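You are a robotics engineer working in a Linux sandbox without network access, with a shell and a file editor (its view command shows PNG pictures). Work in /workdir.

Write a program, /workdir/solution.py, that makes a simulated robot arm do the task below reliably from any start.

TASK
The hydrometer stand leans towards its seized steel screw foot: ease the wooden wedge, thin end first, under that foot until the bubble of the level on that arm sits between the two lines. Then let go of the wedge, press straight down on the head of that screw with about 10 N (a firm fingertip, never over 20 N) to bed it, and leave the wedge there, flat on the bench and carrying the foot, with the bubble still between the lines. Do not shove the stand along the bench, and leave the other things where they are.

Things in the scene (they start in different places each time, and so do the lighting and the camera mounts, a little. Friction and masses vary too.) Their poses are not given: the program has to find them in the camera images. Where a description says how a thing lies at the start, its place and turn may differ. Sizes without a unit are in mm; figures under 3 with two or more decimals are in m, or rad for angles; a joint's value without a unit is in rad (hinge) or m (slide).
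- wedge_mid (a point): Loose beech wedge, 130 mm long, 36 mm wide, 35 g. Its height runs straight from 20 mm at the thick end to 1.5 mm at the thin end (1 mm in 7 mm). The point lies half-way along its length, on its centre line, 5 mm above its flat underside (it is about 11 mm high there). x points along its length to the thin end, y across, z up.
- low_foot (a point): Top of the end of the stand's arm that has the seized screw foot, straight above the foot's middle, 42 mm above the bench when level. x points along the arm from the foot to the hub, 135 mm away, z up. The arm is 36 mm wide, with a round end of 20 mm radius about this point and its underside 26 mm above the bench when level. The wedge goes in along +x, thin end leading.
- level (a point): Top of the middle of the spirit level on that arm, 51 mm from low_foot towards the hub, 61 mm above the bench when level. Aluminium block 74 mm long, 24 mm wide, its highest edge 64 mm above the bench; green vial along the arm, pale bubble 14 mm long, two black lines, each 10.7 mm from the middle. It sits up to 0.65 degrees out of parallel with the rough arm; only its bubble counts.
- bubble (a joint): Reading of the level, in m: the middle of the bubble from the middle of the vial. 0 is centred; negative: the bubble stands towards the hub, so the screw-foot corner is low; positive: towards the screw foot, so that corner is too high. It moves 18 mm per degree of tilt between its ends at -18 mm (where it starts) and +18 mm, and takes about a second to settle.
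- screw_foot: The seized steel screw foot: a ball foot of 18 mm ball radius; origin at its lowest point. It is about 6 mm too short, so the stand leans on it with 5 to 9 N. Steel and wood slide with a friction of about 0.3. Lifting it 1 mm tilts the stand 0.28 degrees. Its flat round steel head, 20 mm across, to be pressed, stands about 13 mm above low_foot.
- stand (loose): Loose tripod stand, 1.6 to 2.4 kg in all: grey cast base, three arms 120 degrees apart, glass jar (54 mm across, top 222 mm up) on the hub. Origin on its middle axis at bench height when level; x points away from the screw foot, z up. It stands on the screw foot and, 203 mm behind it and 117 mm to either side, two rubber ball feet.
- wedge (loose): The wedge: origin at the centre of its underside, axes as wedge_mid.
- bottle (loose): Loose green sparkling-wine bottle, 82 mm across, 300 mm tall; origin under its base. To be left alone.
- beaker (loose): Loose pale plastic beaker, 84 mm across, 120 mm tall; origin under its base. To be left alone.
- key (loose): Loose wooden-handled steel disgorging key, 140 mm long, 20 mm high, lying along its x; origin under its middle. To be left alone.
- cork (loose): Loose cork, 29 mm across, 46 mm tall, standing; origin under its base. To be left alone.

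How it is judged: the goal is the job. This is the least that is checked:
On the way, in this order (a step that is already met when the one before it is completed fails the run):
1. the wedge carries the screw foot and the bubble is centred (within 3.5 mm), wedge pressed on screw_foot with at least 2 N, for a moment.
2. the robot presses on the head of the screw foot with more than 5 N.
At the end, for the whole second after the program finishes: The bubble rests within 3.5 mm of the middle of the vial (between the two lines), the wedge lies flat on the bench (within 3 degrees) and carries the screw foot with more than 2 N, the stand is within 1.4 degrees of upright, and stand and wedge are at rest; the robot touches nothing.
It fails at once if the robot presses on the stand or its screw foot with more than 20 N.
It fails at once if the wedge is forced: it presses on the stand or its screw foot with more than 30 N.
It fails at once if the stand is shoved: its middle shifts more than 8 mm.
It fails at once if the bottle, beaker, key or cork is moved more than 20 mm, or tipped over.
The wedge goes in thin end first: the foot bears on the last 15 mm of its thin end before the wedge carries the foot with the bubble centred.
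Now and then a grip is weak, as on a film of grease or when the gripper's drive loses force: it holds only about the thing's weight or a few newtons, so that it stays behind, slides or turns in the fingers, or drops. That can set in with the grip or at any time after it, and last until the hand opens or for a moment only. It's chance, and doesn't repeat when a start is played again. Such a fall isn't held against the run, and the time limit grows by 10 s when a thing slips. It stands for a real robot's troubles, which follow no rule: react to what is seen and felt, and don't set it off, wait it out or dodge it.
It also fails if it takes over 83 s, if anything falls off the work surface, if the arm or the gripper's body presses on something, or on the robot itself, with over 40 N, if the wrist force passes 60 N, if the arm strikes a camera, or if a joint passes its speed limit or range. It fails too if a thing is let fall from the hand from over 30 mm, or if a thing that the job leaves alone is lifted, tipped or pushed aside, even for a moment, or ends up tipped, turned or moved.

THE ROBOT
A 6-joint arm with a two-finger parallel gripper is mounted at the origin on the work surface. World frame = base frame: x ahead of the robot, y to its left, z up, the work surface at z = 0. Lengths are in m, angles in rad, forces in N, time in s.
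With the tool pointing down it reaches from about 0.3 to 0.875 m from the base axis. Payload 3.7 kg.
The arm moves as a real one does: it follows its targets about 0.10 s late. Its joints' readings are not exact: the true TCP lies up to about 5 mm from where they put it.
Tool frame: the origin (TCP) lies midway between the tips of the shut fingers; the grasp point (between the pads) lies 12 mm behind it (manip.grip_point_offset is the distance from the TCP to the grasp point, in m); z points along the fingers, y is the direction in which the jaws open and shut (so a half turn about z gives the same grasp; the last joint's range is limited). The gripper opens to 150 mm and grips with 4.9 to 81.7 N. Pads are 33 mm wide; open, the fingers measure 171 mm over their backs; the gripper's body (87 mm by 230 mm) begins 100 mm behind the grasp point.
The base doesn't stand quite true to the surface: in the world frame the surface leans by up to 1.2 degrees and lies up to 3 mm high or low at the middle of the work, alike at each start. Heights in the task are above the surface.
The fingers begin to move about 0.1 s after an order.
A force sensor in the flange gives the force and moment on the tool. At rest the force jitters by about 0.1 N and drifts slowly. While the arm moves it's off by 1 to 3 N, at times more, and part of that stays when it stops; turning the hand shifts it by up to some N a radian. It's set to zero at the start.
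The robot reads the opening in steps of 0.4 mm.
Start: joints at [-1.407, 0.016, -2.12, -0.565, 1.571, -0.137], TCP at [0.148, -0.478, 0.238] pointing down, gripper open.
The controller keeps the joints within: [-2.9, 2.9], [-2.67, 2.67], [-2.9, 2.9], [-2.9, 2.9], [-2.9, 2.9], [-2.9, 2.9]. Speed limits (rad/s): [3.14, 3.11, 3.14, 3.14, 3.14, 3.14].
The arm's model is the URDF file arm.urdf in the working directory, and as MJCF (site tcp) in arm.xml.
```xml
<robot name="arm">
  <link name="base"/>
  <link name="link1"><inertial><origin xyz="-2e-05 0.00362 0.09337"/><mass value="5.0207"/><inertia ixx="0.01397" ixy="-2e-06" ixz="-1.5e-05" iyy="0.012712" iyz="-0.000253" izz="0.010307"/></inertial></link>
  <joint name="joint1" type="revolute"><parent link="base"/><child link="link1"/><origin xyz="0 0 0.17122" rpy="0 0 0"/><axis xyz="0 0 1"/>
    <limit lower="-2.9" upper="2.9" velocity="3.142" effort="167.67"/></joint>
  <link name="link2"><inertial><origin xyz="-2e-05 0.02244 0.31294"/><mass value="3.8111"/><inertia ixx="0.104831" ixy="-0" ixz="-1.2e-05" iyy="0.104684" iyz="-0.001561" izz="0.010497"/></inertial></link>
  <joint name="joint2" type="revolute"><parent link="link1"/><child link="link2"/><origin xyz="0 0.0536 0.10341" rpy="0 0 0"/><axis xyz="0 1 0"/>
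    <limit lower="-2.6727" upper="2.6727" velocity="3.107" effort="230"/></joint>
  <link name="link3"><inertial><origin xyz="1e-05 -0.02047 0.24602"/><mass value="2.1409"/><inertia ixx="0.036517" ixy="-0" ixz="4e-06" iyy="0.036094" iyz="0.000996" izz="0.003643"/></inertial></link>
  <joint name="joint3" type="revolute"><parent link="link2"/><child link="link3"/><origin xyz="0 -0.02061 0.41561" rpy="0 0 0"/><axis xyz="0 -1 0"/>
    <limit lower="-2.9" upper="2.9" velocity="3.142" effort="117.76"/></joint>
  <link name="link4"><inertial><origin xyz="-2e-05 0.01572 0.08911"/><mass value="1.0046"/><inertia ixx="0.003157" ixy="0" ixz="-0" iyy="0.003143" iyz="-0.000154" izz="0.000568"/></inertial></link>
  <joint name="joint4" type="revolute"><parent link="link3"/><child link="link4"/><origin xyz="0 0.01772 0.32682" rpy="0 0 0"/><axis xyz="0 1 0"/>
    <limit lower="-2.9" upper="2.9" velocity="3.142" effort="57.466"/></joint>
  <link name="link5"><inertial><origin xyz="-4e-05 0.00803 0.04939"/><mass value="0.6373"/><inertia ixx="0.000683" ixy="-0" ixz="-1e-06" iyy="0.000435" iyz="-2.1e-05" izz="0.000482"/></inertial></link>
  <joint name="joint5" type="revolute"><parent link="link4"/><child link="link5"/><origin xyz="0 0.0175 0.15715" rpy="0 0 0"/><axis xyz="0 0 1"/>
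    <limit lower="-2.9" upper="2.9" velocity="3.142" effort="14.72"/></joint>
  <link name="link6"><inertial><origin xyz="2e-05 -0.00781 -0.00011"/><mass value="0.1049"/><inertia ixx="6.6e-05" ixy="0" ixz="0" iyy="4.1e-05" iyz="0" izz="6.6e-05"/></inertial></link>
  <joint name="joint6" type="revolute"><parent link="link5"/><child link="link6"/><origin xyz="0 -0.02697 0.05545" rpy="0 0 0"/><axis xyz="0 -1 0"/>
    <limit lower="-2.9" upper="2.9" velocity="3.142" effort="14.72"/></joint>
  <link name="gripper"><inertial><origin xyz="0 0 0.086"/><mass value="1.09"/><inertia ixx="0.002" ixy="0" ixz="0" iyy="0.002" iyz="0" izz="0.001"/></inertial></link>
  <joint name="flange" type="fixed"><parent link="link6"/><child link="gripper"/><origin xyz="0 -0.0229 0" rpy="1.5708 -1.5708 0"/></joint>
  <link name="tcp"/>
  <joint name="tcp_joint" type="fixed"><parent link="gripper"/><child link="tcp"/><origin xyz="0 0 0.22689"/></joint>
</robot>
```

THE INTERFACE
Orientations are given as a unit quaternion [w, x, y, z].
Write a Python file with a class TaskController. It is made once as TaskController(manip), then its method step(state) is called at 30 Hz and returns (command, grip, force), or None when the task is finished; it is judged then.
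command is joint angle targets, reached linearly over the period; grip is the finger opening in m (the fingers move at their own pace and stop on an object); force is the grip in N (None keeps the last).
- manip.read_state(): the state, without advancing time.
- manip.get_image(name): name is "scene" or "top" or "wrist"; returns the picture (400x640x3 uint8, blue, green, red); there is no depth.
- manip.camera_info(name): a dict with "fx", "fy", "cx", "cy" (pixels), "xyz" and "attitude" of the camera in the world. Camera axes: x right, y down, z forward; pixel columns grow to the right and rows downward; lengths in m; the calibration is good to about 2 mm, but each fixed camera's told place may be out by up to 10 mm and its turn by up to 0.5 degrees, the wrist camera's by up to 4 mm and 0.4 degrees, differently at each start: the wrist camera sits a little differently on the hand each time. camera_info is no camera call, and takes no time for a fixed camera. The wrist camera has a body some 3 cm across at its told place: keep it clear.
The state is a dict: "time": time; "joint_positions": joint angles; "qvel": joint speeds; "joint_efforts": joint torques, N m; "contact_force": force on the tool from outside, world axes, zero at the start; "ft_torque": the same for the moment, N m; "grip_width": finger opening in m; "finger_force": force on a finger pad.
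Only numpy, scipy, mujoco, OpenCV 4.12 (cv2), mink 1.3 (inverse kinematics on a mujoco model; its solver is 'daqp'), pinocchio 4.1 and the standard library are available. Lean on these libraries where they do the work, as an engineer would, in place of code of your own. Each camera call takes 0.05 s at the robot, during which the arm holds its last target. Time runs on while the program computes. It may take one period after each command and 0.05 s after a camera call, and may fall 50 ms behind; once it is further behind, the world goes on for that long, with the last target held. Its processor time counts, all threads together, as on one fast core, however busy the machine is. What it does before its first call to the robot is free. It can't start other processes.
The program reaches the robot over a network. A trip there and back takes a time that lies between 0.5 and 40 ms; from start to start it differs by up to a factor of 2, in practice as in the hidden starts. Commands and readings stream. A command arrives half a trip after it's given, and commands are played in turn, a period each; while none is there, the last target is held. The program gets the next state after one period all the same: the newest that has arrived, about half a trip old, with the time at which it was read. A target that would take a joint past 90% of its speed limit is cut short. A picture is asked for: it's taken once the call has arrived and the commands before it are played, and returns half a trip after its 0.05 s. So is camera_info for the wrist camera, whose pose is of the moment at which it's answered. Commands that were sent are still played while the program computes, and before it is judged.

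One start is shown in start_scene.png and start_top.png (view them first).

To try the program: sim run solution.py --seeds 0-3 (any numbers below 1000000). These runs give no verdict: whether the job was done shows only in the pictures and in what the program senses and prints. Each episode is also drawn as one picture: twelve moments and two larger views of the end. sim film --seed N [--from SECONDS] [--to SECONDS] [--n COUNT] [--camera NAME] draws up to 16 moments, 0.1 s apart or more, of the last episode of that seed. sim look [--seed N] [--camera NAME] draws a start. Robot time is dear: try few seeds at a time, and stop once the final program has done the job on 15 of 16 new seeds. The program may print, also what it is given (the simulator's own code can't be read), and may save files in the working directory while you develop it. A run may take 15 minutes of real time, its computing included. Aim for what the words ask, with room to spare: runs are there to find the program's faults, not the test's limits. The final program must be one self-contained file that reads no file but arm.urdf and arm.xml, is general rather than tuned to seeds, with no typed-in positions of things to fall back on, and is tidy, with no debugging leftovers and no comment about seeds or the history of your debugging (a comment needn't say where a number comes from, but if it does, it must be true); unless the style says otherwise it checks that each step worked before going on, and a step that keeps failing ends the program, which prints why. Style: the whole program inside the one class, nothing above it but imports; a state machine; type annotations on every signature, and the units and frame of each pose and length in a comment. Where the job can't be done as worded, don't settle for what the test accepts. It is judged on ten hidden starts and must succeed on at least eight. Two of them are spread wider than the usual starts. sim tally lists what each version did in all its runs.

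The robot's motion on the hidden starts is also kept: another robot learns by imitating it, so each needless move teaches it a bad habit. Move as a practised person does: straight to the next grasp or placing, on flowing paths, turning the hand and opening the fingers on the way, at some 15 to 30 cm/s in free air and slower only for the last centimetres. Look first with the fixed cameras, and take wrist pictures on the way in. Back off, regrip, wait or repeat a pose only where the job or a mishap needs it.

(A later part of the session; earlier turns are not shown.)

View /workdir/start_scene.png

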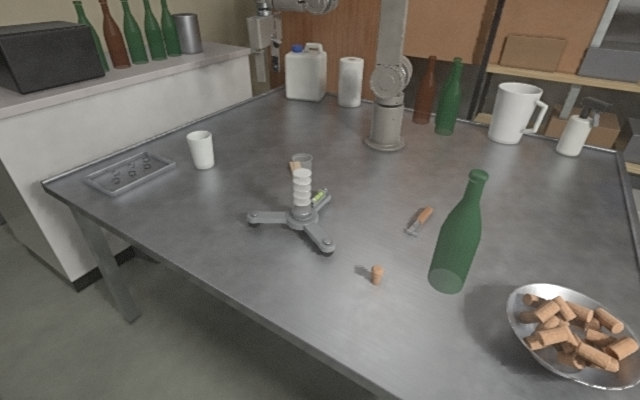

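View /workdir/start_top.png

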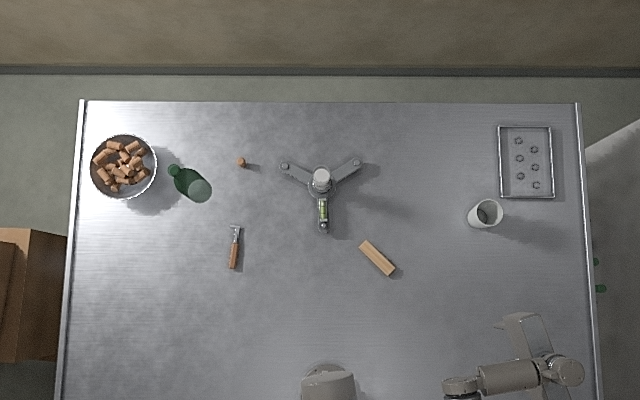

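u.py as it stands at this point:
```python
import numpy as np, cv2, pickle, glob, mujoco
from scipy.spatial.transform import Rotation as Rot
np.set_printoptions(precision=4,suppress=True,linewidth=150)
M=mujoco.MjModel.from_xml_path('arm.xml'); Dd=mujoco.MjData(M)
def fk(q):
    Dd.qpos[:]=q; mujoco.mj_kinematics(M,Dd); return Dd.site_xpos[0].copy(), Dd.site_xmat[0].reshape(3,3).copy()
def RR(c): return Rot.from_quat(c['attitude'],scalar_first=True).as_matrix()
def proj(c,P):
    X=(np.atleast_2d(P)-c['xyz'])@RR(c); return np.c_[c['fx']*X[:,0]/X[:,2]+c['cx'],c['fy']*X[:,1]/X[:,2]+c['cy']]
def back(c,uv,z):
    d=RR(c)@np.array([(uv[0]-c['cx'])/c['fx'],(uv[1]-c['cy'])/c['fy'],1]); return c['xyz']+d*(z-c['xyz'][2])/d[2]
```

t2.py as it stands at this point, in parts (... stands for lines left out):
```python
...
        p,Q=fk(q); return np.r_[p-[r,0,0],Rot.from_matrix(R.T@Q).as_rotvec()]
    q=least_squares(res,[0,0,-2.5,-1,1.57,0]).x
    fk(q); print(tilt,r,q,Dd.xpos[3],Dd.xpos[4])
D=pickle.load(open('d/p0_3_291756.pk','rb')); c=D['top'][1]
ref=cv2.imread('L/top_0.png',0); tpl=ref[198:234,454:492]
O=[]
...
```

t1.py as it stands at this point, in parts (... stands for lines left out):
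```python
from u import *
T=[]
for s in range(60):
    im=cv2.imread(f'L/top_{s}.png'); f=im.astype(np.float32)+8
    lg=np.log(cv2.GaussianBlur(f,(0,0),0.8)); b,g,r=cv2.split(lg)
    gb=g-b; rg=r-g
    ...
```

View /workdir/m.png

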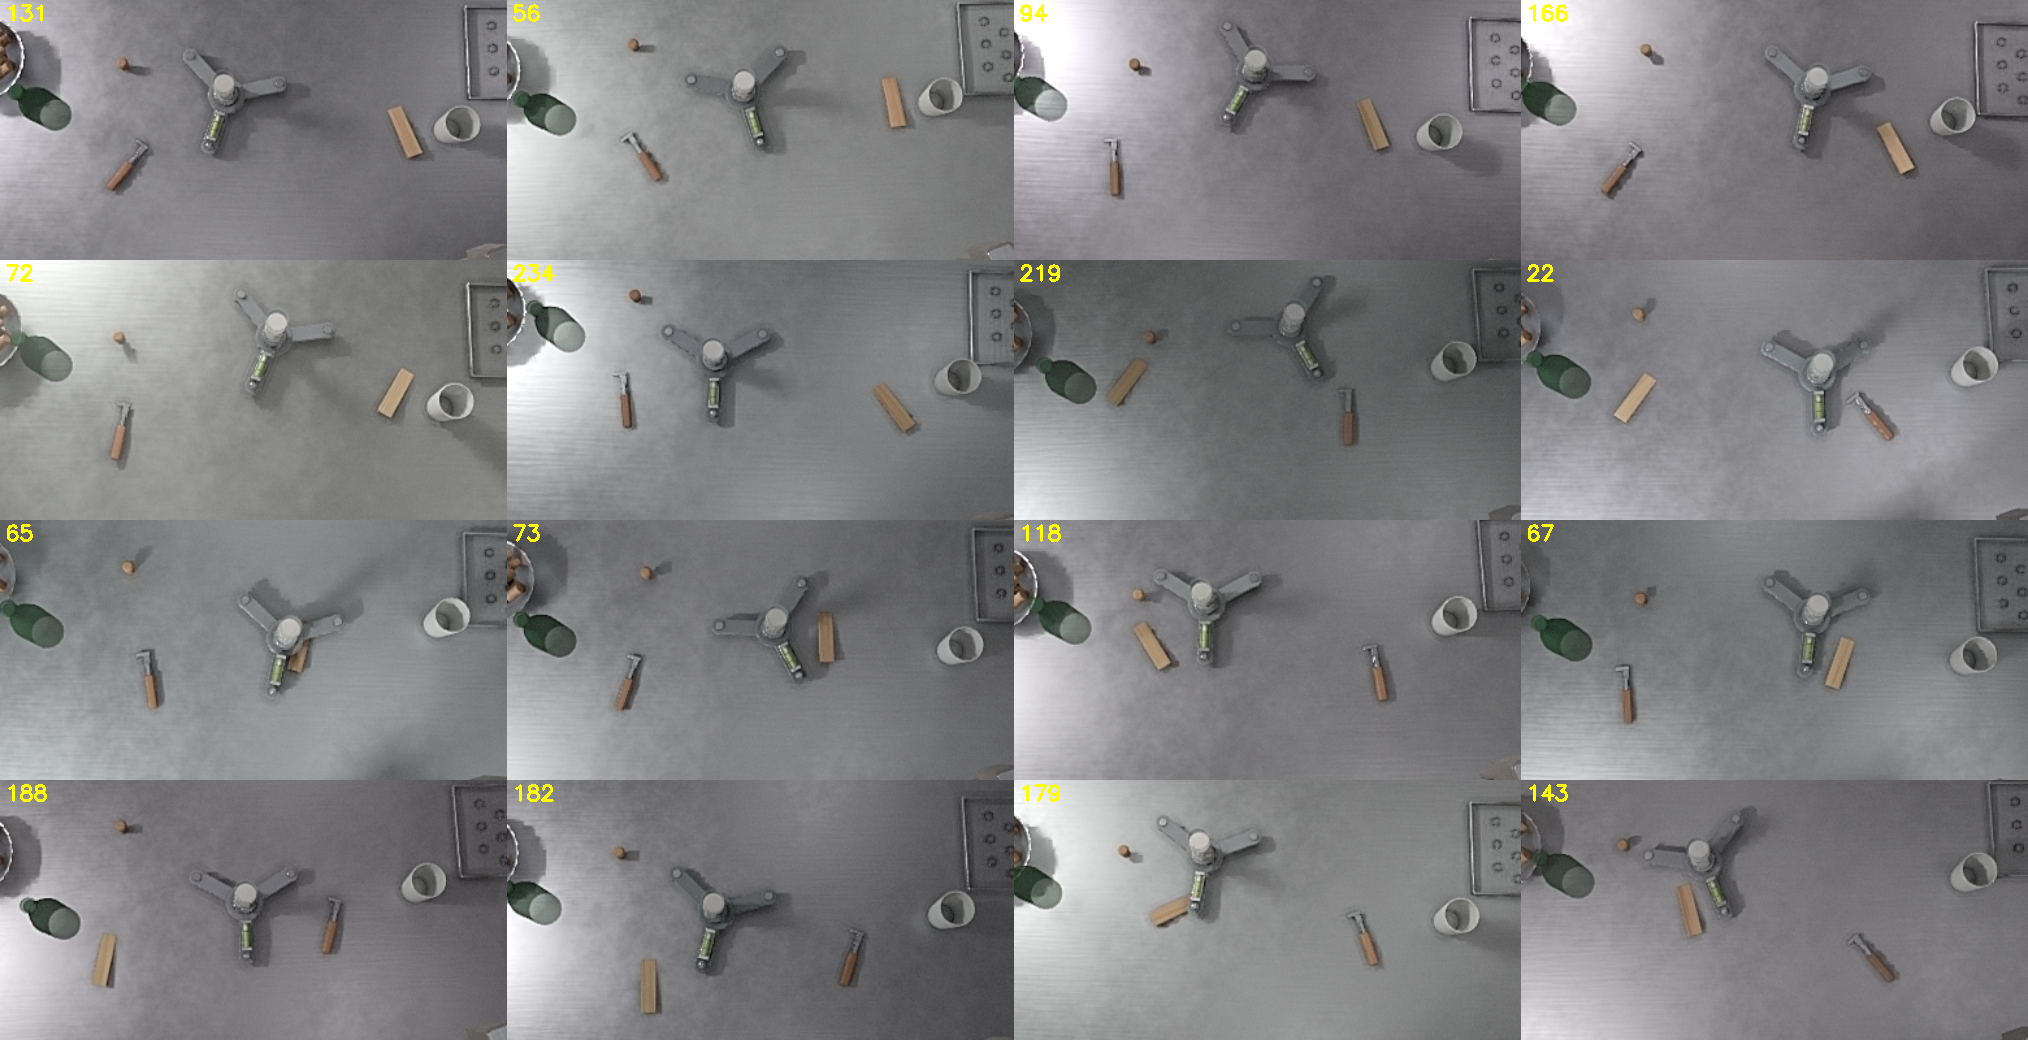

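```bash
cd /workdir; cat > solution.py <<'E'
import itertools
from collections import Counter
from typing import Any, Callable, Generator, Optional

import cv2
import mink
import mujoco
import numpy as np
from scipy.interpolate import BSpline, CubicHermiteSpline
from scipy.optimize import least_squares
from scipy.spatial.transform import Rotation


class TaskController:
    """Levels the hydrometer stand with the wedge, then beds its screw foot.

    A state machine. Each state is a generator that yields once per control period and
    returns the name of the next state:

        survey > reach > grasp > carry > land > ease > release > inspect > press > verify

    A slip leads to 'recover', a bubble found off centre to 'return'; both go on to 'grasp'.

    Units are m, rad, N and s. Everything is in the world (base) frame unless stated.
    hand pose:  [x, y, z, yaw, lean, roll] of the TCP. With all angles zero the fingers point
                down and the wrist camera is on the +x side; lean moves the wrist that way.
    thing pose: [x, y, z, yaw] with z the bench height there. The wedge's is the middle of its
                underside, x to the thin end; the stand's is under the screw foot, x to the hub.
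    camera:     (3x3 intrinsics in pixels, position, 3x3 rotation from camera to world).
    depth:      how far the wedge's thin end is past the middle of the screw foot.
    """

    PERIOD = 1 / 30                 # s
    EXPOSURE = 0.05                 # s that a picture takes
    FREE_SPEED = 0.28               # m/s in free air
    ACCELERATION = 0.7              # m/s^2
    TURN_RADIUS = 0.2               # m of path that a turn of 1 rad counts for
    STIFFNESS = 23e3                # N/m of the arm against something rigid
    MAX_VISITS = 6                  # times that one state may be entered

    # Wedge, m, in its own frame.
    WEDGE_LENGTH = 0.130
    WEDGE_WIDTH = 0.036
    WEDGE_CORNERS = np.array([[x, y, z] for x, top in ((-0.065, 0.020), (0.065, 0.0015))
                              for y in (-0.018, 0.018) for z in (0.0, top)])
    GRIP_BACK = 0.043               # m from the wedge's middle back to the TCP
    GRIP_HEIGHT = 0.005             # m from the bench up to the lowest fingertip corner
    GRIP_OPENING = 0.058            # m
    GRIP_FIRM, GRIP_SOFT = 30.0, 6.0  # N
    LOOK_HEIGHT = 0.10              # m of the TCP above the bench for a look at the wedge
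    CARRY_HEIGHT = 0.027            # m of the wedge above the bench

    # Stand, m, in its own frame.
    LEVEL_X, LEVEL_Z = 0.051, 0.060
    HUB_X = 0.135
    HEAD_Z = 0.055
    PRESS_X = -0.010                # TCP: the pads cover the head's middle and miss the level
    LINE_X = 0.0107                 # the black lines, from the middle of the vial
    BUBBLE_END = 0.018              # the bubble's travel, from the middle of the vial

    # Easing the wedge in.
    BUBBLE_GAIN = 0.717             # m of bubble per m of depth
    BUBBLE_LAG = 0.3                # s
    BUBBLE_TOLERANCE = 0.0022       # m; the lines allow 3.5 mm
    ARRIVAL_DEPTH, LANDING_DEPTH, MAX_DEPTH = -0.036, -0.021, 0.066  # m
    HOLD_DOWN, PRESS_FORCE = 3.0, 10.0  # N

    def __init__(self, manip: Any) -> None:
        self.manip = manip
        self.model = mujoco.MjModel.from_xml_path("arm.xml")
        self.data = mujoco.MjData(self.model)
        self.arm = mink.Configuration(self.model)
        self.tcp_task = mink.FrameTask("tcp", "site", position_cost=1.0, orientation_cost=0.3)
        self.limits = [mink.ConfigurationLimit(self.model, min_distance_from_limits=0.015)]
        self.states = {
            "survey": self._survey, "reach": self._reach, "grasp": self._grasp,
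            "carry": self._carry, "land": self._land, "ease": self._ease,
            "release": self._release, "inspect": self._inspect, "press": self._press,
            "verify": self._verify, "recover": self._recover, "return": self._return}
        self.visits: Counter = Counter()
        self.routine = self._enter("survey")
        self.state: dict = {}

        self.hand = np.zeros(6)                 # commanded hand pose
        self.opening = self.GRIP_OPENING        # m, commanded
        self.squeeze = self.GRIP_FIRM           # N, commanded
        self.unloaded = 0.0                     # N, vertical force reading out of contact
        self.mount: tuple = ()                  # wrist camera, in the tool frame
        self.top: tuple = ()                    # top camera
        self.top_vial = np.zeros(4)             # pose of the vial's middle, by the top camera
        self.top_patch = np.zeros(0)            # the level as the top camera first saw it
        self.top_wedge: Optional[np.ndarray] = None  # wedge pose by the top camera, until used
        self.wedge = np.zeros(4)                # wedge pose
        self.stand = np.zeros(4)                # stand pose
        self.obstacles = np.zeros((0, 3))       # points on everything but the wedge
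        self.held = np.zeros(4)                 # wedge pose from the TCP, in the hand's yaw frame
        self.goal_depth: Optional[float] = None  # m, depth that the wrist camera asked for

    # ------------------------------------------------------------------ state machine

    def step(self, state: dict) -> Optional[tuple[np.ndarray, float, float]]:
        """Run the current state for one period."""
        self.state = state
        try:
            while True:
                try:
                    next(self.routine)
                    return self._joint_targets(), self.opening, self.squeeze
                except StopIteration as finished:
                    if finished.value == "done":
                        return None
                    self.routine = self._enter(finished.value)
        except RuntimeError as reason:
            print(f"Stopped: {reason}.")
            return None

    def _enter(self, name: str) -> Generator[None, None, str]:
        self.visits[name] += 1
        if self.visits[name] > self.MAX_VISITS:
            raise RuntimeError(f"no success after {self.MAX_VISITS} tries at '{name}'")
        return self.states[name]()

    def _survey(self) -> Generator[None, None, str]:
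        """Find everything with the top camera."""
        self.arm.update(self.state["joint_positions"])
        position, rotation = self._tcp(self.arm.q)
        self.hand = np.r_[position, np.arctan2(rotation[1, 0], rotation[0, 0]), 0.0, 0.0]
        matrix, eye, attitude = self._camera("wrist")
        self.mount = (matrix, rotation.T @ (eye - position), rotation.T @ attitude)
        self.top = self._camera("top")
        self._read_scene(self.manip.get_image("top"))
        yield
        return "reach"

    def _reach(self) -> Generator[None, None, str]:
        """Swing round, above the jar's height, and come down over the wedge."""
        look = self._look_pose()
        bearing = np.mean([np.arctan2(pose[1], pose[0]) for pose in (self.hand, look)])
        middle = (self.hand + look) / 2
        radius = max(np.hypot(*middle[:2]), 0.42)
        middle[:3] = radius * np.cos(bearing), radius * np.sin(bearing), self.hand[2]
        above = self._moved(look, up=0.8 * (self.hand[2] - look[2]))
        yield from self._follow([middle, above, look], end_speed=0.08)
        return "grasp"

    def _grasp(self) -> Generator[None, None, str]:
        """Look at the wedge on the way down and take it by its thick end."""
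        if self.hand[2] - self.wedge[2] > self.LOOK_HEIGHT / 2:
            if not self._sight_wedge():
                return "recover"
            if abs(self._wrap(self.wedge[3] - self.hand[3])) > 0.5:
                yield from self._follow([self._look_pose()])
                return "grasp"
            grip = self._choose_grip()
            path = [self._moved(self.hand, up=-0.015), self._moved(grip, up=0.055),
                    self._moved(grip, up=0.025), grip]
            start_speed = 0.08
        else:
            path, start_speed = [self._grip_pose(self.hand[4], 0.0)], 0.0
        if not (yield from self._follow(path, 0.16, start_speed, stop=self._bump(8.0))):
            self.hand[2] = self._tcp(self.state["joint_positions"])[0][2] + 0.003
        yield from self._wait(0.1)
        self.unloaded = self.state["contact_force"][2]
        self.opening, self.squeeze = 0.0, self.GRIP_FIRM
        yield from self._until_fingers_stop()
        held = self._see_held() if self._holding() else None
        if held is None:
            return "recover"
        self.held = held
        return "ease" if self._in_lane() else "carry"

    def _carry(self) -> Generator[None, None, str]:
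        """Carry the wedge low, round the stand, to just before the screw foot."""
        path = self._plan_carry()
        arrived = yield from self._follow(path, 0.22, end_speed=0.02,
                                          stop=lambda: not self._holding())
        return "land" if arrived else "recover"

    def _land(self) -> Generator[None, None, str]:
        """Set the wedge down in a soft grip, so that it can settle flat on the bench."""
        self.squeeze = self.GRIP_SOFT
        self.hand[2] -= 0.0005
        landed = yield from self._touch_down(0.006, 0.020, 3.5)
        self.squeeze = self.GRIP_FIRM
        yield from self._wait(0.1)
        held = self._see_held() if landed and self._holding() else None
        if held is None or self._slipped(held, 0.005):
            return "recover"
        self.held = held
        self.stand[2] = self.wedge[2] = self.hand[2] + held[2]
        return "ease" if self._in_lane() else "recover"

    def _ease(self) -> Generator[None, None, str]:
        """Slide the wedge along the bench until the bubble is centred.

        The wrist camera can't see the vial from here, so the top camera reads the bubble.
        Each reading gives an estimate of the depth that will centre it.
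        """
        depth = lagged = self._depth()      # m; lagged is the depth that the bubble shows
        goal = self.MAX_DEPTH if self.goal_depth is None else self.goal_depth
        estimates: list[float] = []
        speed, clock, moved_at, checked = 0.0, self.state["time"], self.state["time"], depth
        began = clock
        for tick in itertools.count():
            now = self.state["time"]
            reached = self._depth(self._tcp(self.state["joint_positions"])[0])
            lagged += (reached - lagged) * (1 - np.exp((clock - now) / self.BUBBLE_LAG))
            clock = now
            if not self._holding():
                return "recover"
            if self.state["contact_force"] @ -self._axis(self.hand[3]) > 25.0:
                raise RuntimeError("the wedge is jammed")
            if now - began > 20.0:
                raise RuntimeError("the bubble does not settle")
            arrived = abs(goal - depth) < 0.0008
            if not arrived:
                moved_at = now
            settled = now - moved_at > 0.5
            if settled or (depth > 0 and abs(depth - checked) > 0.010):
                checked, held = depth, self._see_held()
                if held is None or self._slipped(held, 0.002):
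                    return "recover"
                if settled:
                    break
            elif self.goal_depth is None and depth > 0.004 and tick % 7 == 0:
                bubble = self._top_bubble(self.manip.get_image("top"), reached)
                if bubble is not None and abs(bubble) < 0.015:
                    estimates.append(lagged - bubble / self.BUBBLE_GAIN)
                    goal = min(float(np.median(estimates[-3:])), self.MAX_DEPTH)
            limit = 0.03 if depth < -0.012 else 0.016
            wanted = 0.0 if arrived else np.clip(2.5 * (goal - depth), -limit, limit)
            speed += np.clip(wanted - speed, -0.004, 0.004)
            depth += speed * self.PERIOD
            self.hand[:3] += speed * self.PERIOD * self._axis(self.hand[3])
            self._bear_down(self.HOLD_DOWN)
            yield
        self.wedge = self._compose(self.hand, self.held)
        return "release"

    def _release(self) -> Generator[None, None, str]:
        """Let go, and hop over to the screw head while the fingers shut."""
        yield from self._let_go()
        hover = self._press_pose(0.022)
        rise = self._moved(self.hand, up=0.035)
        crest = self._moved(self.hand, up=hover[2] - self.hand[2] + 0.008)
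        crest[4] = 0.0
        for _ in self._follow([rise, crest, hover], 0.2):
            if self.hand[2] > rise[2] + 0.005:
                self.opening = 0.0
            yield
        return "inspect"

    def _inspect(self) -> Generator[None, None, str]:
        """Read the bubble from close above, and place the screw head exactly."""
        centred = yield from self._check_level()
        return "press" if centred else "return"

    def _press(self) -> Generator[None, None, str]:
        """Press straight down on the screw head with the shut fingertips."""
        near = self._press_pose(0.005)
        yield from self._follow([self._moved(near, up=0.008), near], 0.06, end_speed=0.003)
        if not (yield from self._touch_down(0.0027, 0.014, 2.5, self.PRESS_FORCE)):
            raise RuntimeError("the screw head is not where it was seen")
        loads = []
        for _ in range(round(0.7 / self.PERIOD)):
            loads.append(self._bear_down(self.PRESS_FORCE))
            yield
        yield from self._follow([self._moved(self.hand, up=0.025)], 0.12)
        return "verify" if np.median(loads) > 0.7 * self.PRESS_FORCE else "press"

    def _verify(self) -> Generator[None, None, str]:
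        """Check that the bubble is still between the lines."""
        if not (yield from self._check_level(margin=0.0005)):
            return "return"
        print("Done: the wedge carries the foot, the screw is bedded and the bubble is centred.")
        return "done"

    def _return(self) -> Generator[None, None, str]:
        """Go back from the screw head to the wedge, to put its depth right."""
        self.opening = self.GRIP_OPENING
        grip = self._choose_grip()
        yield from self._follow([self._moved(grip, up=self.hand[2] - grip[2] + 0.01),
                                 self._moved(grip, up=0.045), self._moved(grip, up=0.01)], 0.2)
        return "grasp"

    def _recover(self) -> Generator[None, None, str]:
        """After a slip: open, find where the wedge now lies, and get over it again."""
        print("The wedge is not in the fingers as it should be: taking it again.")
        yield from self._let_go()
        yield from self._wait(0.15)
        low = self.hand[2] - self.wedge[2] < 0.016
        if low and self._sight_wedge():
            offset = self._relative(self.hand, self.wedge)
            if abs(offset[1]) < 0.007 and abs(offset[3]) < 0.1 and 0 < offset[0] < 0.08:
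                return "grasp"
        for height in (self.LOOK_HEIGHT, 2.4 * self.LOOK_HEIGHT):
            view = np.r_[self.hand[:2], self.wedge[2] + height, self.hand[3], 0.0, 0.0]
            if height > self.hand[2] - self.wedge[2] + 0.02:
                yield from self._follow([self._moved(self.hand, up=0.02), view])
                yield from self._wait(0.1)
            if self._sight_wedge():
                look = self._look_pose()
                if np.linalg.norm((look - self.hand)[:3]) > 0.04:
                    yield from self._follow([self._moved(look, up=self.hand[2] - look[2]), look],
                                            end_speed=0.08)
                return "grasp"
        raise RuntimeError("the wedge can't be found lying flat under the hand")

    # ------------------------------------------------------------------ motion

    def _follow(self, points: list[np.ndarray], speed: float = FREE_SPEED,
                start_speed: float = 0.0, end_speed: float = 0.0,
                stop: Optional[Callable[[], bool]] = None) -> Generator[None, None, bool]:
        """Run along the spline with these control hand poses; False if `stop` cut it short."""
        path, along = self._spline(points, 120)
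        collided = self._bump(30.0)
        distance, now = 0.0, start_speed
        while distance < along[-1]:
            if stop is not None and stop():
                return False
            if collided():
                raise RuntimeError("the hand ran into something")
            braking = np.sqrt(end_speed ** 2 + 1.2 * self.ACCELERATION * (along[-1] - distance))
            now = max(min(now + self.ACCELERATION * self.PERIOD, speed, braking), 0.002)
            distance += now * self.PERIOD
            self.hand = np.array([np.interp(distance, along, column) for column in path.T])
            yield
        return True

    def _spline(self, points: list[np.ndarray], count: int) -> tuple[np.ndarray, np.ndarray]:
        """Hand poses on a B-spline from the present pose, and the path length (m) to each."""
        control = np.array([self.hand, *points])
        degree = min(3, len(points))
        knots = np.r_[[0] * degree, np.linspace(0, 1, len(control) - degree + 1), [1] * degree]
        path = BSpline(knots, control, degree)(np.linspace(0, 1, count))
        steps = np.diff(path, axis=0) * np.repeat([1.0, self.TURN_RADIUS], 3)
        return path, np.r_[0.0, np.cumsum(np.linalg.norm(steps, axis=1))]

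    def _touch_down(self, speed: float, travel: float, trigger: float,
                    load: float = HOLD_DOWN) -> Generator[None, None, bool]:
        """Sink at `speed` (m/s), `travel` (m) at most, until `trigger` (N); then bear `load` (N)."""
        readings = [self.state["contact_force"][2]]
        for _ in range(round(travel / speed / self.PERIOD)):
            self.hand[2] -= speed * self.PERIOD
            yield
            force = self.state["contact_force"][2]
            self.unloaded = float(np.median(readings[-20:]))
            if force - self.unloaded > trigger:
                height = self._tcp(self.state["joint_positions"])[0][2]
                self.hand[2] = height - load / self.STIFFNESS
                yield from self._wait(0.15)
                return True
            readings.append(force)
        return False

    def _bear_down(self, load: float) -> float:
        """One step of height control towards a downward `load` (N); returns the present load."""
        present = self.state["contact_force"][2] - self.unloaded
        self.hand[2] += np.clip(0.12 * (present - load) / self.STIFFNESS, -5e-5, 1e-4)
        return present

    def _bump(self, limit: float) -> Callable[[], bool]:
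        """A test of whether the wrist force has changed by `limit` (N) from now."""
        before = self.state["contact_force"].copy()
        return lambda: np.linalg.norm(self.state["contact_force"] - before) > limit

    def _wait(self, seconds: float) -> Generator[None, None, None]:
        for _ in range(round(seconds / self.PERIOD)):
            yield

    def _until_fingers_stop(self) -> Generator[None, None, None]:
        widths = []
        for _ in range(round(1.5 / self.PERIOD)):
            yield
            widths.append(self.state["grip_width"])
            if len(widths) > 6 and np.ptp(widths[-3:]) < 0.0005:
                return

    def _let_go(self) -> Generator[None, None, None]:
        self.opening = self.GRIP_OPENING
        for _ in range(round(2.0 / self.PERIOD)):
            yield
            if self.state["grip_width"] > self.WEDGE_WIDTH + 0.008:
                return
        raise RuntimeError("the fingers do not open")

    def _holding(self) -> bool:
        return abs(self.state["grip_width"] - self.WEDGE_WIDTH) < 0.005

    def _joint_targets(self) -> np.ndarray:
        rotation = mink.SO3.from_matrix(self._attitude(self.hand))
        self.tcp_task.set_target(mink.SE3.from_rotation_and_translation(rotation, self.hand[:3]))
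        for _ in range(3):
            change = mink.solve_ik(self.arm, [self.tcp_task], 1.0, "daqp", 1e-7, limits=self.limits)
            self.arm.integrate_inplace(change, 1.0)
        return self.arm.q.copy()

    def _tcp(self, joints: np.ndarray) -> tuple[np.ndarray, np.ndarray]:
        """TCP position and rotation matrix at these joint angles."""
        self.data.qpos[:] = joints
        mujoco.mj_kinematics(self.model, self.data)
        site = self.data.site("tcp")
        return site.xpos.copy(), site.xmat.reshape(3, 3).copy()

    # ------------------------------------------------------------------ planning

    def _grip_pose(self, lean: float, roll: float) -> np.ndarray:
        """Hand pose that takes the wedge's thick end."""
        height = self.GRIP_HEIGHT + 0.0165 * abs(np.sin(lean)) + 0.025 * abs(np.sin(roll))
        grip = self._compose(self.wedge, np.array([-self.GRIP_BACK, 0.0, height, 0.0]))
        bearing = np.arctan2(grip[1], grip[0])
        return np.r_[grip[:3], bearing + self._wrap(grip[3] - bearing), lean, roll]

    def _look_pose(self) -> np.ndarray:
        return self._moved(self._grip_pose(0.0, 0.0), up=self.LOOK_HEIGHT)

    def _lane_pose(self, depth: float, height: float, held: np.ndarray, lean: float) -> np.ndarray:
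        """Hand pose with the wedge on the stand's axis, at `depth`, `height` above the bench."""
        wedge = self._compose(self.stand, np.array([depth - self.WEDGE_LENGTH / 2, 0, height, 0]))
        hand = self._compose(wedge, self._relative(held, np.zeros(4)))
        return np.r_[hand, lean, 0.0]

    def _press_pose(self, height: float) -> np.ndarray:
        """Hand pose `height` above the screw head."""
        over = np.array([self.PRESS_X, 0.0, self.HEAD_Z + height, 0.0])
        return np.r_[self._compose(self.stand, over), 0.0, 0.0]

    def _choose_grip(self) -> np.ndarray:
        """The most upright grip that clears the neighbours and can be carried to the foot."""
        nominal = np.array([self.GRIP_BACK, 0.0, -self.GRIP_HEIGHT, 0.0])
        for lean in np.radians(np.arange(0, 22, 2)):
            poses = [self._lane_pose(self.ARRIVAL_DEPTH, 0.0, nominal, lean),
                     self._grip_pose(lean, 0.0)]
            if self._reach_margin(np.array(poses)).min() > 0:
                break
        rolls = np.radians([0, 4, -4, 8, -8, 12, -12])
        grips = np.array([self._grip_pose(lean, roll) for roll in rolls])
        clearance = self._clearance(grips, self.GRIP_OPENING, None)
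        if clearance.max() < 0:
            raise RuntimeError("there is no room for the hand at the wedge")
        return grips[np.argmax(np.minimum(clearance, 0.010) - 0.01 * np.abs(rolls))]

    def _plan_carry(self) -> list[np.ndarray]:
        """Control hand poses of the shortest low path to the foot that keeps clear of things."""
        lean = self.hand[4]
        arrival = self._lane_pose(self.ARRIVAL_DEPTH, self.CARRY_HEIGHT, self.held, lean)
        landing = self._lane_pose(self.LANDING_DEPTH, 0.006, self.held, lean + 0.015)
        aside = self._relative(arrival, self.hand)[1]
        best, best_cost = [], np.inf
        for back, side, turn in itertools.product((0, 0.06, 0.12), (None, 0.5, 1.0), (0.3, 1.0)):
            out = self._moved(self.hand, ahead=-back, up=0.002)
            points = [out] * bool(back) + [np.r_[out[:2], arrival[2], out[3:5], 0.0]]
            corner = (points[-1] + arrival) / 2
            if side is not None:
                corner[:3] = self._compose(arrival, np.array([-0.01, side * aside, 0, 0]))[:3]
            corner[3] = out[3] + turn * (arrival[3] - out[3])
            points += [corner, arrival, landing]
            path, along = self._spline(points, 24)
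            tight = np.maximum(0.02 - self._clearance(path, self.WEDGE_WIDTH, self.held), 0)
            folded = np.maximum(-self._reach_margin(path), 0)
            cost = along[-1] + 3e4 * np.trapezoid(tight ** 2 + 10 * folded ** 2, along)
            if cost < best_cost:
                best, best_cost = points, cost
        return best

    def _clearance(self, hands: np.ndarray, opening: float,
                   held: Optional[np.ndarray]) -> np.ndarray:
        """Least distance (m) from the gripper, and a held wedge, to the obstacles at each pose."""
        low, high = hands[:, :2].min(axis=0) - 0.17, hands[:, :2].max(axis=0) + 0.17
        nearby = np.all((self.obstacles[:, :2] > low) & (self.obstacles[:, :2] < high), axis=1)
        offsets = self.obstacles[nearby] - hands[:, None, :3]
        in_tool = offsets @ self._attitude(hands)
        # Boxes as (points, centre, half sizes): fingers and body in the tool frame, then the
        # wedge's two halves in the hand's yaw frame.
        boxes = [(in_tool, (0, 0, -0.055), (0.0165, opening / 2 + 0.012, 0.055)),
                 (in_tool, (0, 0, -0.165), (0.0435, 0.115, 0.0535))]
        if held is not None:
            in_yaw = offsets @ Rotation.from_euler("z", hands[:, 3:4]).as_matrix() - held[:3]
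            boxes += [(in_yaw, (-0.0325, 0, 0.010), (0.0325, 0.018, 0.010)),
                      (in_yaw, (0.0325, 0, 0.005), (0.0325, 0.018, 0.005))]
        return np.min([(np.abs(points - centre) - half).max(axis=2).min(axis=1, initial=1.0)
                       for points, centre, half in boxes], axis=0)

    def _reach_margin(self, hands: np.ndarray) -> np.ndarray:
        """How much nearer the base (m) each low hand pose could be before the elbow is folded."""
        radius = np.linalg.norm(hands[:, :2], axis=1)
        inward = -np.sum(self._attitude(hands)[:, :2, 2] * hands[:, :2], axis=1) / radius
        return radius + 0.32 * inward - 0.362

    def _depth(self, position: Optional[np.ndarray] = None) -> float:
        """Depth (m) of the held wedge with the TCP at `position`, by default as commanded."""
        hand = self.hand if position is None else np.r_[position, self.hand[3]]
        foot = self._relative(self._compose(hand, self.held), self.stand)
        return self.WEDGE_LENGTH / 2 - foot[0]

    def _in_lane(self) -> bool:
        """Whether the held wedge points at the screw foot, along the arm, from close by."""
        foot = self._relative(self._compose(self.hand, self.held), self.stand)
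        aside = 0.013 if self._depth() > 0 else 0.006
        return abs(foot[1]) < aside and abs(foot[3]) < 0.15 and -0.05 < self._depth() < 0.08

    def _slipped(self, held: np.ndarray, limit: float) -> bool:
        """Whether the wedge has shifted by `limit` (m), or turned, in the fingers."""
        return np.hypot(*(held - self.held)[:2]) > limit or abs(held[3] - self.held[3]) > 0.06

    # ------------------------------------------------------------------ top camera

    def _read_scene(self, image: np.ndarray) -> None:
        """Place the stand, the wedge and the obstacles."""
        bench = self._warp(np.dstack(np.indices(image.shape[:2])[::-1]), self.top, 0.0)
        in_reach = (np.hypot(bench[..., 0], bench[..., 1]) < 0.8) & (bench[..., 0] > 0.22)
        yellow, red = self._tints(image, in_reach)
        grey = cv2.cvtColor(image, cv2.COLOR_BGR2GRAY).astype(np.float32)
        self._find_vial(grey, cv2.GaussianBlur(self._lime(yellow, red), (0, 0), 1.2) * in_reach)
        self.stand = self._compose(self.top_vial, np.array([-self.LEVEL_X, 0, -self.LEVEL_Z, 0]))
        points = [self._stand_points()]

        wood = [(self._warp(outline, self.top, 0.01), outline)
                for outline in self._outlines((yellow + red > 0.17) & (red > 0.04) & in_reach, 25)]
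        if not wood:
            raise RuntimeError("the top camera sees no wedge")
        boxes = [self._box(flat) for flat, _ in wood]
        which = int(np.argmin([abs(length - self.WEDGE_LENGTH) + 3 * abs(width - self.WEDGE_WIDTH)
                               for _, length, width in boxes]))
        outline = self._edge(image, wood[which][1], in_reach)
        self.wedge = self._fit_wedge(self.top, outline, self.stand[3], 0.0, False)[0]
        self.top_wedge = self.wedge.copy()
        for pose, length, _ in boxes[:which] + boxes[which + 1:]:
            if length < 0.055:      # the cork
                points.append(self._cylinder(pose, 0.016, (0.01, 0.028, 0.046)))
            else:                   # the key's handle; its steel end may be on either side
                points.append(self._place(pose, np.array(list(itertools.product(
                    np.linspace(-0.1, 0.1, 15), (-0.012, 0.012), (0.018,))))))
        bottle = self._outlines((red < -0.07) & (yellow + red < 0.08) & (bench[..., 0] > 0.22), 250)
        for outline in bottle:      # its base is the end that is nearest below the camera
            outward = self._warp(outline, self.top, 0.0)[:, :2] - self.top[1][:2]
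            distance = np.linalg.norm(outward, axis=1)
            base = outward.mean(axis=0) * (distance.min() + 0.041) / np.hypot(*outward.mean(axis=0))
            points.append(self._cylinder(base + self.top[1][:2], 0.041, (0.02, 0.12, 0.15, 0.18)))
        points.append(self._cylinder(self._find_beaker(grey, bench), 0.042, (0.03, 0.10, 0.12)))
        self.obstacles = np.vstack(points)

    def _find_vial(self, grey: np.ndarray, lime: np.ndarray) -> None:
        """Pose the vial from its colour, the straight edges along it, and the bubble at its end."""
        if lime.max() < 0.1:
            raise RuntimeError("the top camera sees no spirit level")
        _, labels = cv2.connectedComponents((lime > lime.max() / 2).astype(np.uint8))
        pixels = np.argwhere(labels == labels.flat[lime.argmax()])[:, ::-1]
        pose = self._box(self._warp(pixels, self.top, self.LEVEL_Z))[0] + [0, 0, self.LEVEL_Z, 0]
        along, across = np.arange(-0.028, 0.0281, 0.002), np.arange(-0.022, 0.0221, 0.001)
        turned = [pose + [0, 0, 0, turn] for turn in np.arange(-0.3, 0.3, 0.01)]
        pose = max(turned, key=lambda guess: np.var(np.diff(
            self._patch(grey, self.top, guess, along, across).mean(axis=0))))
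        weight = np.maximum(self._patch(lime, self.top, pose, along, across).mean(axis=0), 0) ** 2
        pose = self._compose(pose, np.array([0, weight @ across / weight.sum(), 0, 0]))
        shifts = np.arange(-0.007, 0.007, 0.0002)
        fits = []
        for guess in (pose, pose + [0, 0, 0, np.pi]):
            score = self._match_bubble(grey, guess, shifts, shifts + self.BUBBLE_END, -0.024)
            fits.append((score.max(), self._compose(guess, np.r_[shifts[score.argmax()], 0, 0, 0])))
        self.top_vial = max(fits, key=lambda fit: fit[0])[1]
        self.top_patch = self._end_patch(grey, 0.0)

    def _find_beaker(self, grey: np.ndarray, bench: np.ndarray) -> np.ndarray:
        """Middle of the beaker's rim: the best thin bright ring of its size."""
        radius = 0.041 * self.top[0][0, 0] / (self.top[1][2] - 0.12)     # pixels
        off_ring = np.hypot(*np.mgrid[-18:19, -18:19]) - radius
        ring = ((1 - off_ring ** 2 / 2) * np.exp(-off_ring ** 2 / 4)).astype(np.float32)
        score = cv2.filter2D(np.log(grey + 8), -1, ring - ring.mean())
        hub = self._compose(self.stand, np.array([self.HUB_X, 0, 0, 0]))
        score[np.linalg.norm(bench[..., :2] - hub[:2], axis=2) < 0.09] = 0
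        score[(np.hypot(bench[..., 0], bench[..., 1]) > 0.92) | (bench[..., 0] < 0.3)] = 0
        return self._warp(np.array(cv2.minMaxLoc(score)[3]), self.top, 0.12)

    def _stand_points(self) -> np.ndarray:
        """Points on the stand's arms, feet, level, hub and jar."""
        hub = self._compose(self.stand, np.array([self.HUB_X, 0, 0, 0]))
        side = np.array(list(itertools.product(np.arange(0.03, 0.13, 0.012), (-0.018, 0.018),
                                               (0.025, 0.042))))
        level = np.array(list(itertools.product((0.014, 0.05, 0.088), (-0.012, 0.012), (0.064,))))
        points = [self._place(self.stand, level), self._cylinder(hub, 0.045, (0.025, 0.045)),
                  self._cylinder(hub, 0.027, (0.11, 0.15, 0.19, 0.222))]
        for turn in (np.pi, np.pi / 3, -np.pi / 3):
            arm = hub + [0, 0, 0, turn]
            foot = self._compose(arm, np.array([self.HUB_X, 0, 0, 0]))
            points += [self._place(arm, side), self._cylinder(foot, 0.02, (0.01, 0.025, 0.042))]
        return np.vstack(points)

    def _top_bubble(self, image: np.ndarray, depth: float) -> Optional[float]:
        """The level's reading (m) by the top camera, or None if the hand hides the bubble."""
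        grey = cv2.cvtColor(image, cv2.COLOR_BGR2GRAY).astype(np.float32)
        match = cv2.matchTemplate(self._end_patch(grey, 0.006), self.top_patch,
                                  cv2.TM_CCOEFF_NORMED)
        _, likeness, _, (across, along) = cv2.minMaxLoc(match)
        if likeness < 0.6:
            return None
        vial = self._compose(self.top_vial, np.r_[np.array([along, across]) * 4e-4 - 0.006, 0, 0])
        places = np.arange(-0.024, 0.024, 0.001)
        green = self._patch(image[..., 1].astype(np.float32) - image[..., 0], self.top, vial,
                            places, np.array([-0.002, 0, 0.002])).mean(axis=1)
        hidden = places[(green < 0.4 * np.percentile(green, 80)) & (places < 0.012)]
        visible_from = hidden.max() + 0.004 if len(hidden) else -0.024
        bubbles = np.arange(visible_from + 0.006, 0.020, 0.0002)
        if len(bubbles) < 30:
            return None
        score = self._match_bubble(grey, vial, np.zeros(len(bubbles)), bubbles, visible_from)
        best = int(score.argmax())
        return -float(bubbles[best]) if score[best] > 0.6 and best > 0 else None

    def _end_patch(self, grey: np.ndarray, border: float) -> np.ndarray:
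        """The hub end of the level's block, with a `border` (m), at 0.4 mm a sample."""
        count = round(border / 4e-4)
        return self._patch(grey, self.top, self.top_vial, 4e-4 * np.arange(68 - count, 110 + count),
                           4e-4 * np.arange(-40 - count, 41 + count))

    def _match_bubble(self, grey: np.ndarray, vial: np.ndarray, middles: np.ndarray,
                      bubbles: np.ndarray, start: float) -> np.ndarray:
        """Correlation of the vial's brightness, from `start` on, with each pair of guesses.

        The guesses are where the vial's middle and the bubble lie (m, along the vial's x).
        """
        along = np.arange(start, 0.0265, 0.0005)
        profile = self._patch(grey, self.top, vial, along, np.array([-0.002, 0, 0.002])).mean(axis=1)
        lines = np.abs(along - middles[:, None]) - self.LINE_X
        model = (np.exp(-np.abs((along - bubbles[:, None]) / 0.0052) ** 3)
                 - 0.5 * np.exp(-(lines / 0.0022) ** 2))
        model -= model.mean(axis=1, keepdims=True)
        profile -= profile.mean()
        return model @ profile / (np.linalg.norm(model, axis=1) * np.linalg.norm(profile) + 1e-9)

    # ------------------------------------------------------------------ wrist camera

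    def _wrist_view(self) -> tuple[np.ndarray, tuple, np.ndarray]:
        """A wrist picture, with the camera and the TCP's [x, y, z, yaw] at that moment."""
        before = self.manip.read_state()
        image = self.manip.get_image("wrist")
        after = self.manip.read_state()
        joints = CubicHermiteSpline(*([state[key] for state in (before, after)]
                                      for key in ("time", "joint_positions", "qvel")))
        position, rotation = self._tcp(joints(max(after["time"] - self.EXPOSURE, before["time"])))
        matrix, eye, attitude = self.mount
        hand = np.r_[position, np.arctan2(rotation[0, 1], -rotation[1, 1])]
        return image, (matrix, position + rotation @ eye, rotation @ attitude), hand

    def _wedge_outline(self, image: np.ndarray, camera: tuple) -> Optional[np.ndarray]:
        """Edge pixels of the wood in a wrist picture that is most like the wedge in size."""
        above_body = np.indices(image.shape[:2])[0] < 0.77 * image.shape[0]
        yellow, red = self._tints(image, above_body)
        best, best_misfit = None, 0.11
        for outline in self._outlines((yellow + red > 0.17) & (red > 0.04) & above_body, 400):
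            _, length, width = self._box(self._warp(outline, camera, self.wedge[2] + 0.012))
            misfit = abs(length - self.WEDGE_LENGTH) + 6 * abs(width - self.WEDGE_WIDTH)
            if misfit < best_misfit:
                best, best_misfit = outline, misfit
        return None if best is None else self._edge(image, best, above_body)

    def _sight_wedge(self) -> bool:
        """Update the pose of the wedge on the bench; False if it isn't seen lying flat."""
        image, camera, _ = self._wrist_view()
        outline = self._wedge_outline(image, camera)
        if outline is None:
            return False
        first = self.top_wedge is not None
        pose, misfit = self._fit_wedge(camera, outline, self.wedge[3], self.wedge[2], first)
        if first:
            other, other_misfit = self._fit_wedge(camera, outline, pose[3] + np.pi, pose[2], True)
            if other_misfit < 0.6 * misfit:
                pose, misfit = other, other_misfit
        if misfit > 1.5:
            return False
        if first:       # the top camera's error at the wedge holds for everything it saw
            error = (pose - self.top_wedge)[:3]
            self.stand[:3] += error
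            self.obstacles += error
            self.top_wedge = None
        self.wedge = pose
        return True

    def _see_held(self) -> Optional[np.ndarray]:
        """Pose of the gripped wedge on the bench, from the TCP in the hand's yaw frame."""
        image, camera, hand = self._wrist_view()
        outline = self._wedge_outline(image, camera)
        if outline is None:
            return None
        height = self.wedge[2] if self.opening > 0 or not self.held.any() else hand[2] + self.held[2]
        pose, misfit = self._fit_wedge(camera, outline, hand[3], height, False)
        return self._relative(hand, pose) if misfit < 1.5 else None

    def _fit_wedge(self, camera: tuple, outline: np.ndarray, heading: float, height: float,
                   free_height: bool) -> tuple[np.ndarray, float]:
        """Wedge pose, thin end roughly along `heading`, that fits the outline; misfit in pixels."""
        pose, length, _ = self._box(self._warp(outline, camera, height + 0.012))
        if np.cos(pose[3] - heading) < 0:
            pose[3] += np.pi
        pose = self._compose(pose, np.array([(self.WEDGE_LENGTH - length) / 2, 0, height, 0]))
        free = np.eye(4)[[0, 1, 2, 3] if free_height else [0, 1, 3]] * [1e-3, 1e-3, 1e-3, 1e-2]
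        fit = least_squares(
            lambda change: self._outside_wedge(camera, pose + change @ free, outline),
            np.zeros(len(free)), loss="soft_l1", f_scale=0.7, xtol=1e-3, ftol=1e-3, max_nfev=15)
        return pose + fit.x @ free, float(np.median(np.abs(fit.fun)))

    def _outside_wedge(self, camera: tuple, pose: np.ndarray, pixels: np.ndarray) -> np.ndarray:
        """Signed distance of pixels from the wedge's outline; capped where it must be hidden."""
        corners = self._project(camera, self._place(pose, self.WEDGE_CORNERS))
        hull = corners[cv2.convexHull(corners.astype(np.float32), returnPoints=False)[:, 0]]
        edges = np.roll(hull, -1, axis=0) - hull
        normals = edges[:, ::-1] * [1, -1] / np.linalg.norm(edges, axis=1, keepdims=True)
        return np.maximum((pixels @ normals.T - np.sum(hull * normals, axis=1)).max(axis=1), -4.0)

    def _check_level(self, margin: float = 0.0) -> Generator[None, None, bool]:
        """Whether the bubble is centred; if it isn't, note the depth that will centre it."""
        for _ in range(3):
            bubble = self._read_level(*self._wrist_view()[:2])
            if bubble is not None:
                break
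            yield from self._wait(0.2)
        else:
            raise RuntimeError("the wrist camera can't read the level")
        if abs(bubble) < self.BUBBLE_TOLERANCE + margin:
            return True
        print(f"The bubble is {1000 * bubble:+.1f} mm off centre: moving the wedge.")
        depth = self.WEDGE_LENGTH / 2 - self._relative(self.wedge, self.stand)[0]
        self.goal_depth = depth - bubble / self.BUBBLE_GAIN
        if not 0 < self.goal_depth < self.MAX_DEPTH + 0.005:
            raise RuntimeError("no depth of the wedge within the fingers' room centres the bubble")
        return False

    def _read_level(self, image: np.ndarray, camera: tuple) -> Optional[float]:
        """The level's reading (m) from a close picture; also corrects the stand's pose."""
        vial = self._compose(self.stand, np.array([self.LEVEL_X, 0, self.LEVEL_Z, 0]))
        yellow, red = self._tints(image, np.indices(image.shape[:2])[0] < image.shape[0] // 2)
        lime = self._lime(yellow, red)
        pixels = np.argwhere(lime > max(0.5 * np.percentile(lime, 99.7), 0.08))[:, ::-1]
        points = self._warp(pixels, camera, vial[2] - 0.003)
        points = points[np.linalg.norm(points[:, :2] - vial[:2], axis=1) < 0.055]
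        if len(points) < 300:
            return None
        pose, length, _ = self._box(points)
        pose += [0, 0, vial[2], np.pi * (np.cos(pose[3] - vial[3]) < 0)]
        along, across = np.arange(-0.027, 0.0271, 0.0002), np.linspace(-0.002, 0.002, 5)
        green = self._patch(image[..., 1].astype(np.float32), camera, pose, along, across).mean(axis=1)
        middles = np.arange(-0.005, 0.005, 0.0001)
        lines = sum(np.interp(middles + x, along, green) for x in (-self.LINE_X, self.LINE_X))
        middle = middles[lines.argmin()]
        tint = self._patch(yellow, camera, pose, along, across).mean(axis=1)
        pale = (np.percentile(tint, 70) - tint) * (np.abs(np.abs(along - middle) - self.LINE_X) > 0.001)
        pale = cv2.GaussianBlur(pale[None], (0, 0), 5)[0]
        if abs(length - 0.062) > 0.012 or lines.min() > 1.7 * np.median(green) or pale.max() < 0.1:
            return None
        peak = along[pale.argmax()]
        bubble = along[(pale > pale.max() / 2) & (np.abs(along - peak) < 0.012)]
        stand = self._compose(pose, np.array([middle - self.LEVEL_X, 0, -self.LEVEL_Z, 0]))
        self.stand = np.r_[stand[:3], self._wrap(stand[3])]
        return float(middle - (bubble[0] + bubble[-1]) / 2)

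    # ------------------------------------------------------------------ image helpers

    def _camera(self, name: str) -> tuple:
        info = self.manip.camera_info(name)
        matrix = np.array([[info["fx"], 0, info["cx"]], [0, info["fy"], info["cy"]], [0, 0, 1]])
        attitude = Rotation.from_quat(info["attitude"], scalar_first=True).as_matrix()
        return matrix, np.array(info["xyz"]), attitude

    @staticmethod
    def _project(camera: tuple, points: np.ndarray) -> np.ndarray:
        """Pixels (column, row) of world points."""
        matrix, eye, attitude = camera
        rays = (points - eye) @ (attitude @ matrix.T)
        return rays[..., :2] / rays[..., 2:]

    @staticmethod
    def _warp(pixels: np.ndarray, camera: tuple, height: float) -> np.ndarray:
        """World points at z = `height` that are seen at these pixels."""
        matrix, eye, attitude = camera
        to_ray = attitude @ np.linalg.inv(matrix)
        rays = pixels @ to_ray[:, :2].T + to_ray[:, 2]
        return eye + rays * (height - eye[2]) / rays[..., 2:]

    def _patch(self, plane: np.ndarray, camera: tuple, pose: np.ndarray, along: np.ndarray,
               across: np.ndarray) -> np.ndarray:
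        """An image plane sampled on a level grid (m) in a pose's frame; rows run along its x."""
        grid = np.dstack(np.meshgrid(along, across, [0.0], indexing="ij"))
        pixels = self._project(camera, self._place(pose, grid)).astype(np.float32)
        return cv2.remap(plane, pixels, None, cv2.INTER_CUBIC, borderMode=cv2.BORDER_REPLICATE)

    @staticmethod
    def _tints(image: np.ndarray, bench: np.ndarray) -> tuple[np.ndarray, np.ndarray]:
        """log(green / blue) and log(red / green), zero for the colour of the masked bench."""
        blue, green, red = cv2.split(cv2.log(cv2.GaussianBlur(image.astype(np.float32) + 8, (3, 3), 0)))
        first, second = (tint - np.median(tint[::4, ::4][bench[::4, ::4]])
                         for tint in (green - blue, red - green))
        return first, second

    @staticmethod
    def _lime(yellow: np.ndarray, red: np.ndarray) -> np.ndarray:
        """Likeness to the vial's yellow-green; low for wood and for bottle green."""
        return np.minimum(yellow - 4 * np.maximum(red, 0), 2 * (yellow + red) - 0.1)

    @staticmethod
    def _outlines(mask: np.ndarray, least_area: float) -> list[np.ndarray]:
        found, _ = cv2.findContours(mask.astype(np.uint8), cv2.RETR_EXTERNAL, cv2.CHAIN_APPROX_NONE)
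        return [outline[:, 0] for outline in found if cv2.contourArea(outline) > least_area]

    def _edge(self, image: np.ndarray, outline: np.ndarray, valid: np.ndarray) -> np.ndarray:
        """The outline of a piece of wood, redrawn to a third of a pixel at half its colour."""
        left, top, width, height = cv2.boundingRect(outline)
        corner = np.maximum([left - 5, top - 5], 0)
        window = np.s_[corner[1]:top + height + 5, corner[0]:left + width + 5]
        inside = cv2.fillPoly(np.zeros(valid[window].shape, np.uint8), [outline - corner], 1) > 0
        warmth = image[window][..., 2].astype(np.float32) - image[window][..., 0]
        level = (np.median(warmth[inside]) + np.median(warmth[~inside])) / 2
        fine = cv2.resize(cv2.GaussianBlur(warmth, (3, 3), 0), None, fx=3, fy=3) > level
        edge = (max(self._outlines(fine, 0), key=len) - 1) / 3 + corner
        edge = edge[::max(len(edge) // 200, 1)]
        rows, columns = np.round(edge[:, ::-1]).astype(int).T
        away_from_border = cv2.erode(valid.astype(np.uint8), np.ones((5, 5)), borderValue=0) > 0
        return edge[away_from_border[rows, columns]]

    # ------------------------------------------------------------------ geometry helpers

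    @staticmethod
    def _box(points: np.ndarray) -> tuple[np.ndarray, float, float]:
        """Pose (at z = 0), length and width (m) of the least rectangle round the points."""
        centre, (length, width), degrees = cv2.minAreaRect(points[:, :2].astype(np.float32))
        if length < width:
            length, width, degrees = width, length, degrees - 90
        return np.array([*centre, 0.0, np.radians(degrees)]), length, width

    @staticmethod
    def _cylinder(centre: np.ndarray, radius: float, heights: tuple) -> np.ndarray:
        """Rings of points at these heights round an upright axis."""
        angles = np.linspace(0, 2 * np.pi, 12 if radius < 0.03 else 20, endpoint=False)
        ring = centre[:2] + radius * np.c_[np.cos(angles), np.sin(angles)]
        return np.array([[x, y, z] for x, y in ring for z in heights])

    @staticmethod
    def _attitude(hands: np.ndarray) -> np.ndarray:
        """Tool-to-world rotation matrix of one hand pose or of several."""
        return Rotation.from_euler("ZXY", hands[..., [3, 5, 4]]).as_matrix() * [1, -1, -1]

    @staticmethod
    def _axis(yaw: float) -> np.ndarray:
        return np.array([np.cos(yaw), np.sin(yaw), 0.0])

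    @staticmethod
    def _wrap(angle: float) -> float:
        return (angle + np.pi) % (2 * np.pi) - np.pi

    @staticmethod
    def _place(pose: np.ndarray, points: np.ndarray) -> np.ndarray:
        """World coordinates of points given in the level frame [x, y, z, yaw]."""
        cos, sin = np.cos(pose[3]), np.sin(pose[3])
        return pose[:3] + points @ np.array([[cos, sin, 0], [-sin, cos, 0], [0, 0, 1]])

    def _compose(self, frame: np.ndarray, local: np.ndarray) -> np.ndarray:
        """The [x, y, z, yaw] pose that is `local` in `frame`."""
        return np.r_[self._place(frame, local[:3]), self._wrap(frame[3] + local[3])]

    def _relative(self, frame: np.ndarray, pose: np.ndarray) -> np.ndarray:
        """The [x, y, z, yaw] of `pose` in `frame`."""
        return self._compose(np.r_[0, 0, 0, -frame[3]], np.r_[(pose[:3] - frame[:3]), pose[3]])

    def _moved(self, hand: np.ndarray, ahead: float = 0.0, up: float = 0.0) -> np.ndarray:
        """A hand pose shifted along its heading and upwards (m)."""
        return hand + np.r_[ahead * self._axis(hand[3]) + [0, 0, up], 0, 0, 0]
E
cat > t3.py <<'E'
from u import *
import time
from solution import TaskController as T
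D=pickle.load(open('d/p0_3_291756.pk','rb')); c=D['top'][1]
class Mn:
    def camera_info(s,n): return D[n][1]
ims=[]; S=[]
for s in range(260):
    t=T(Mn()); t.top=t._camera('top'); im=cv2.imread(f'L/top_{s}.png'); t0=time.process_time()
    try: t._read_scene(im)
    except Exception as e: print(s,repr(e)); continue
    t1=time.process_time()-t0
    o=cv2.resize(im,None,fx=2,fy=2)
    def dr(P,col):
        for p in t._project(t.top,P): cv2.circle(o,tuple((p*2+.5).round().astype(int).tolist()),1,col,-1)
    dr(t.obstacles,(0,0,255)); dr(t._place(t.wedge,t.WEDGE_CORNERS),(255,0,0))
    b=t._top_bubble(im,0)
    try:
        t.hand=g=t._choose_grip(); t.held=t._relative(g,t.wedge); t0=time.process_time(); pl=t._plan_carry(); t2=time.process_time()-t0
        P,al=t._spline(pl,60); cl=t._clearance(P,.036,t.held); dr(P[:,:3],(0,255,0)); dr(np.array([t._place(p,np.array([.108,0,0])) for p in P]),(0,255,255))
        S.append([s,t1,t2,np.degrees(g[4]),np.degrees(g[5]),t._clearance(g[None],.058,None)[0],cl.min(),t._reach_margin(P).min(),al[-1],b or 0,t.stand[3],t.wedge[3]])
    except RuntimeError as e: print(s,e)
    ims.append(cv2.putText(o[230:620,300:1040].copy(),str(s),(5,20),0,.7,(0,255,255),2))
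S=np.array(S)
for k,nm in enumerate('s t1 t2 lean roll gcl ccl reach len bub syaw wyaw'.split()):
    i=np.argsort(S[:,k]); print(nm,np.percentile(S[:,k],[0,2,10,50,90,98,100]),S[i[:6],0],S[i[:6],k])
import sys
I=[ims[int(a)] for a in sys.argv[1:]]
cv2.imwrite('m.png',np.vstack([np.hstack(I[k*3:k*3+3]) for k in range(len(I)//3)]))
E
OMP_NUM_THREADS=1 python3 t3.py 0 1 7 15 131 56 73 179 188 219 143 22
```

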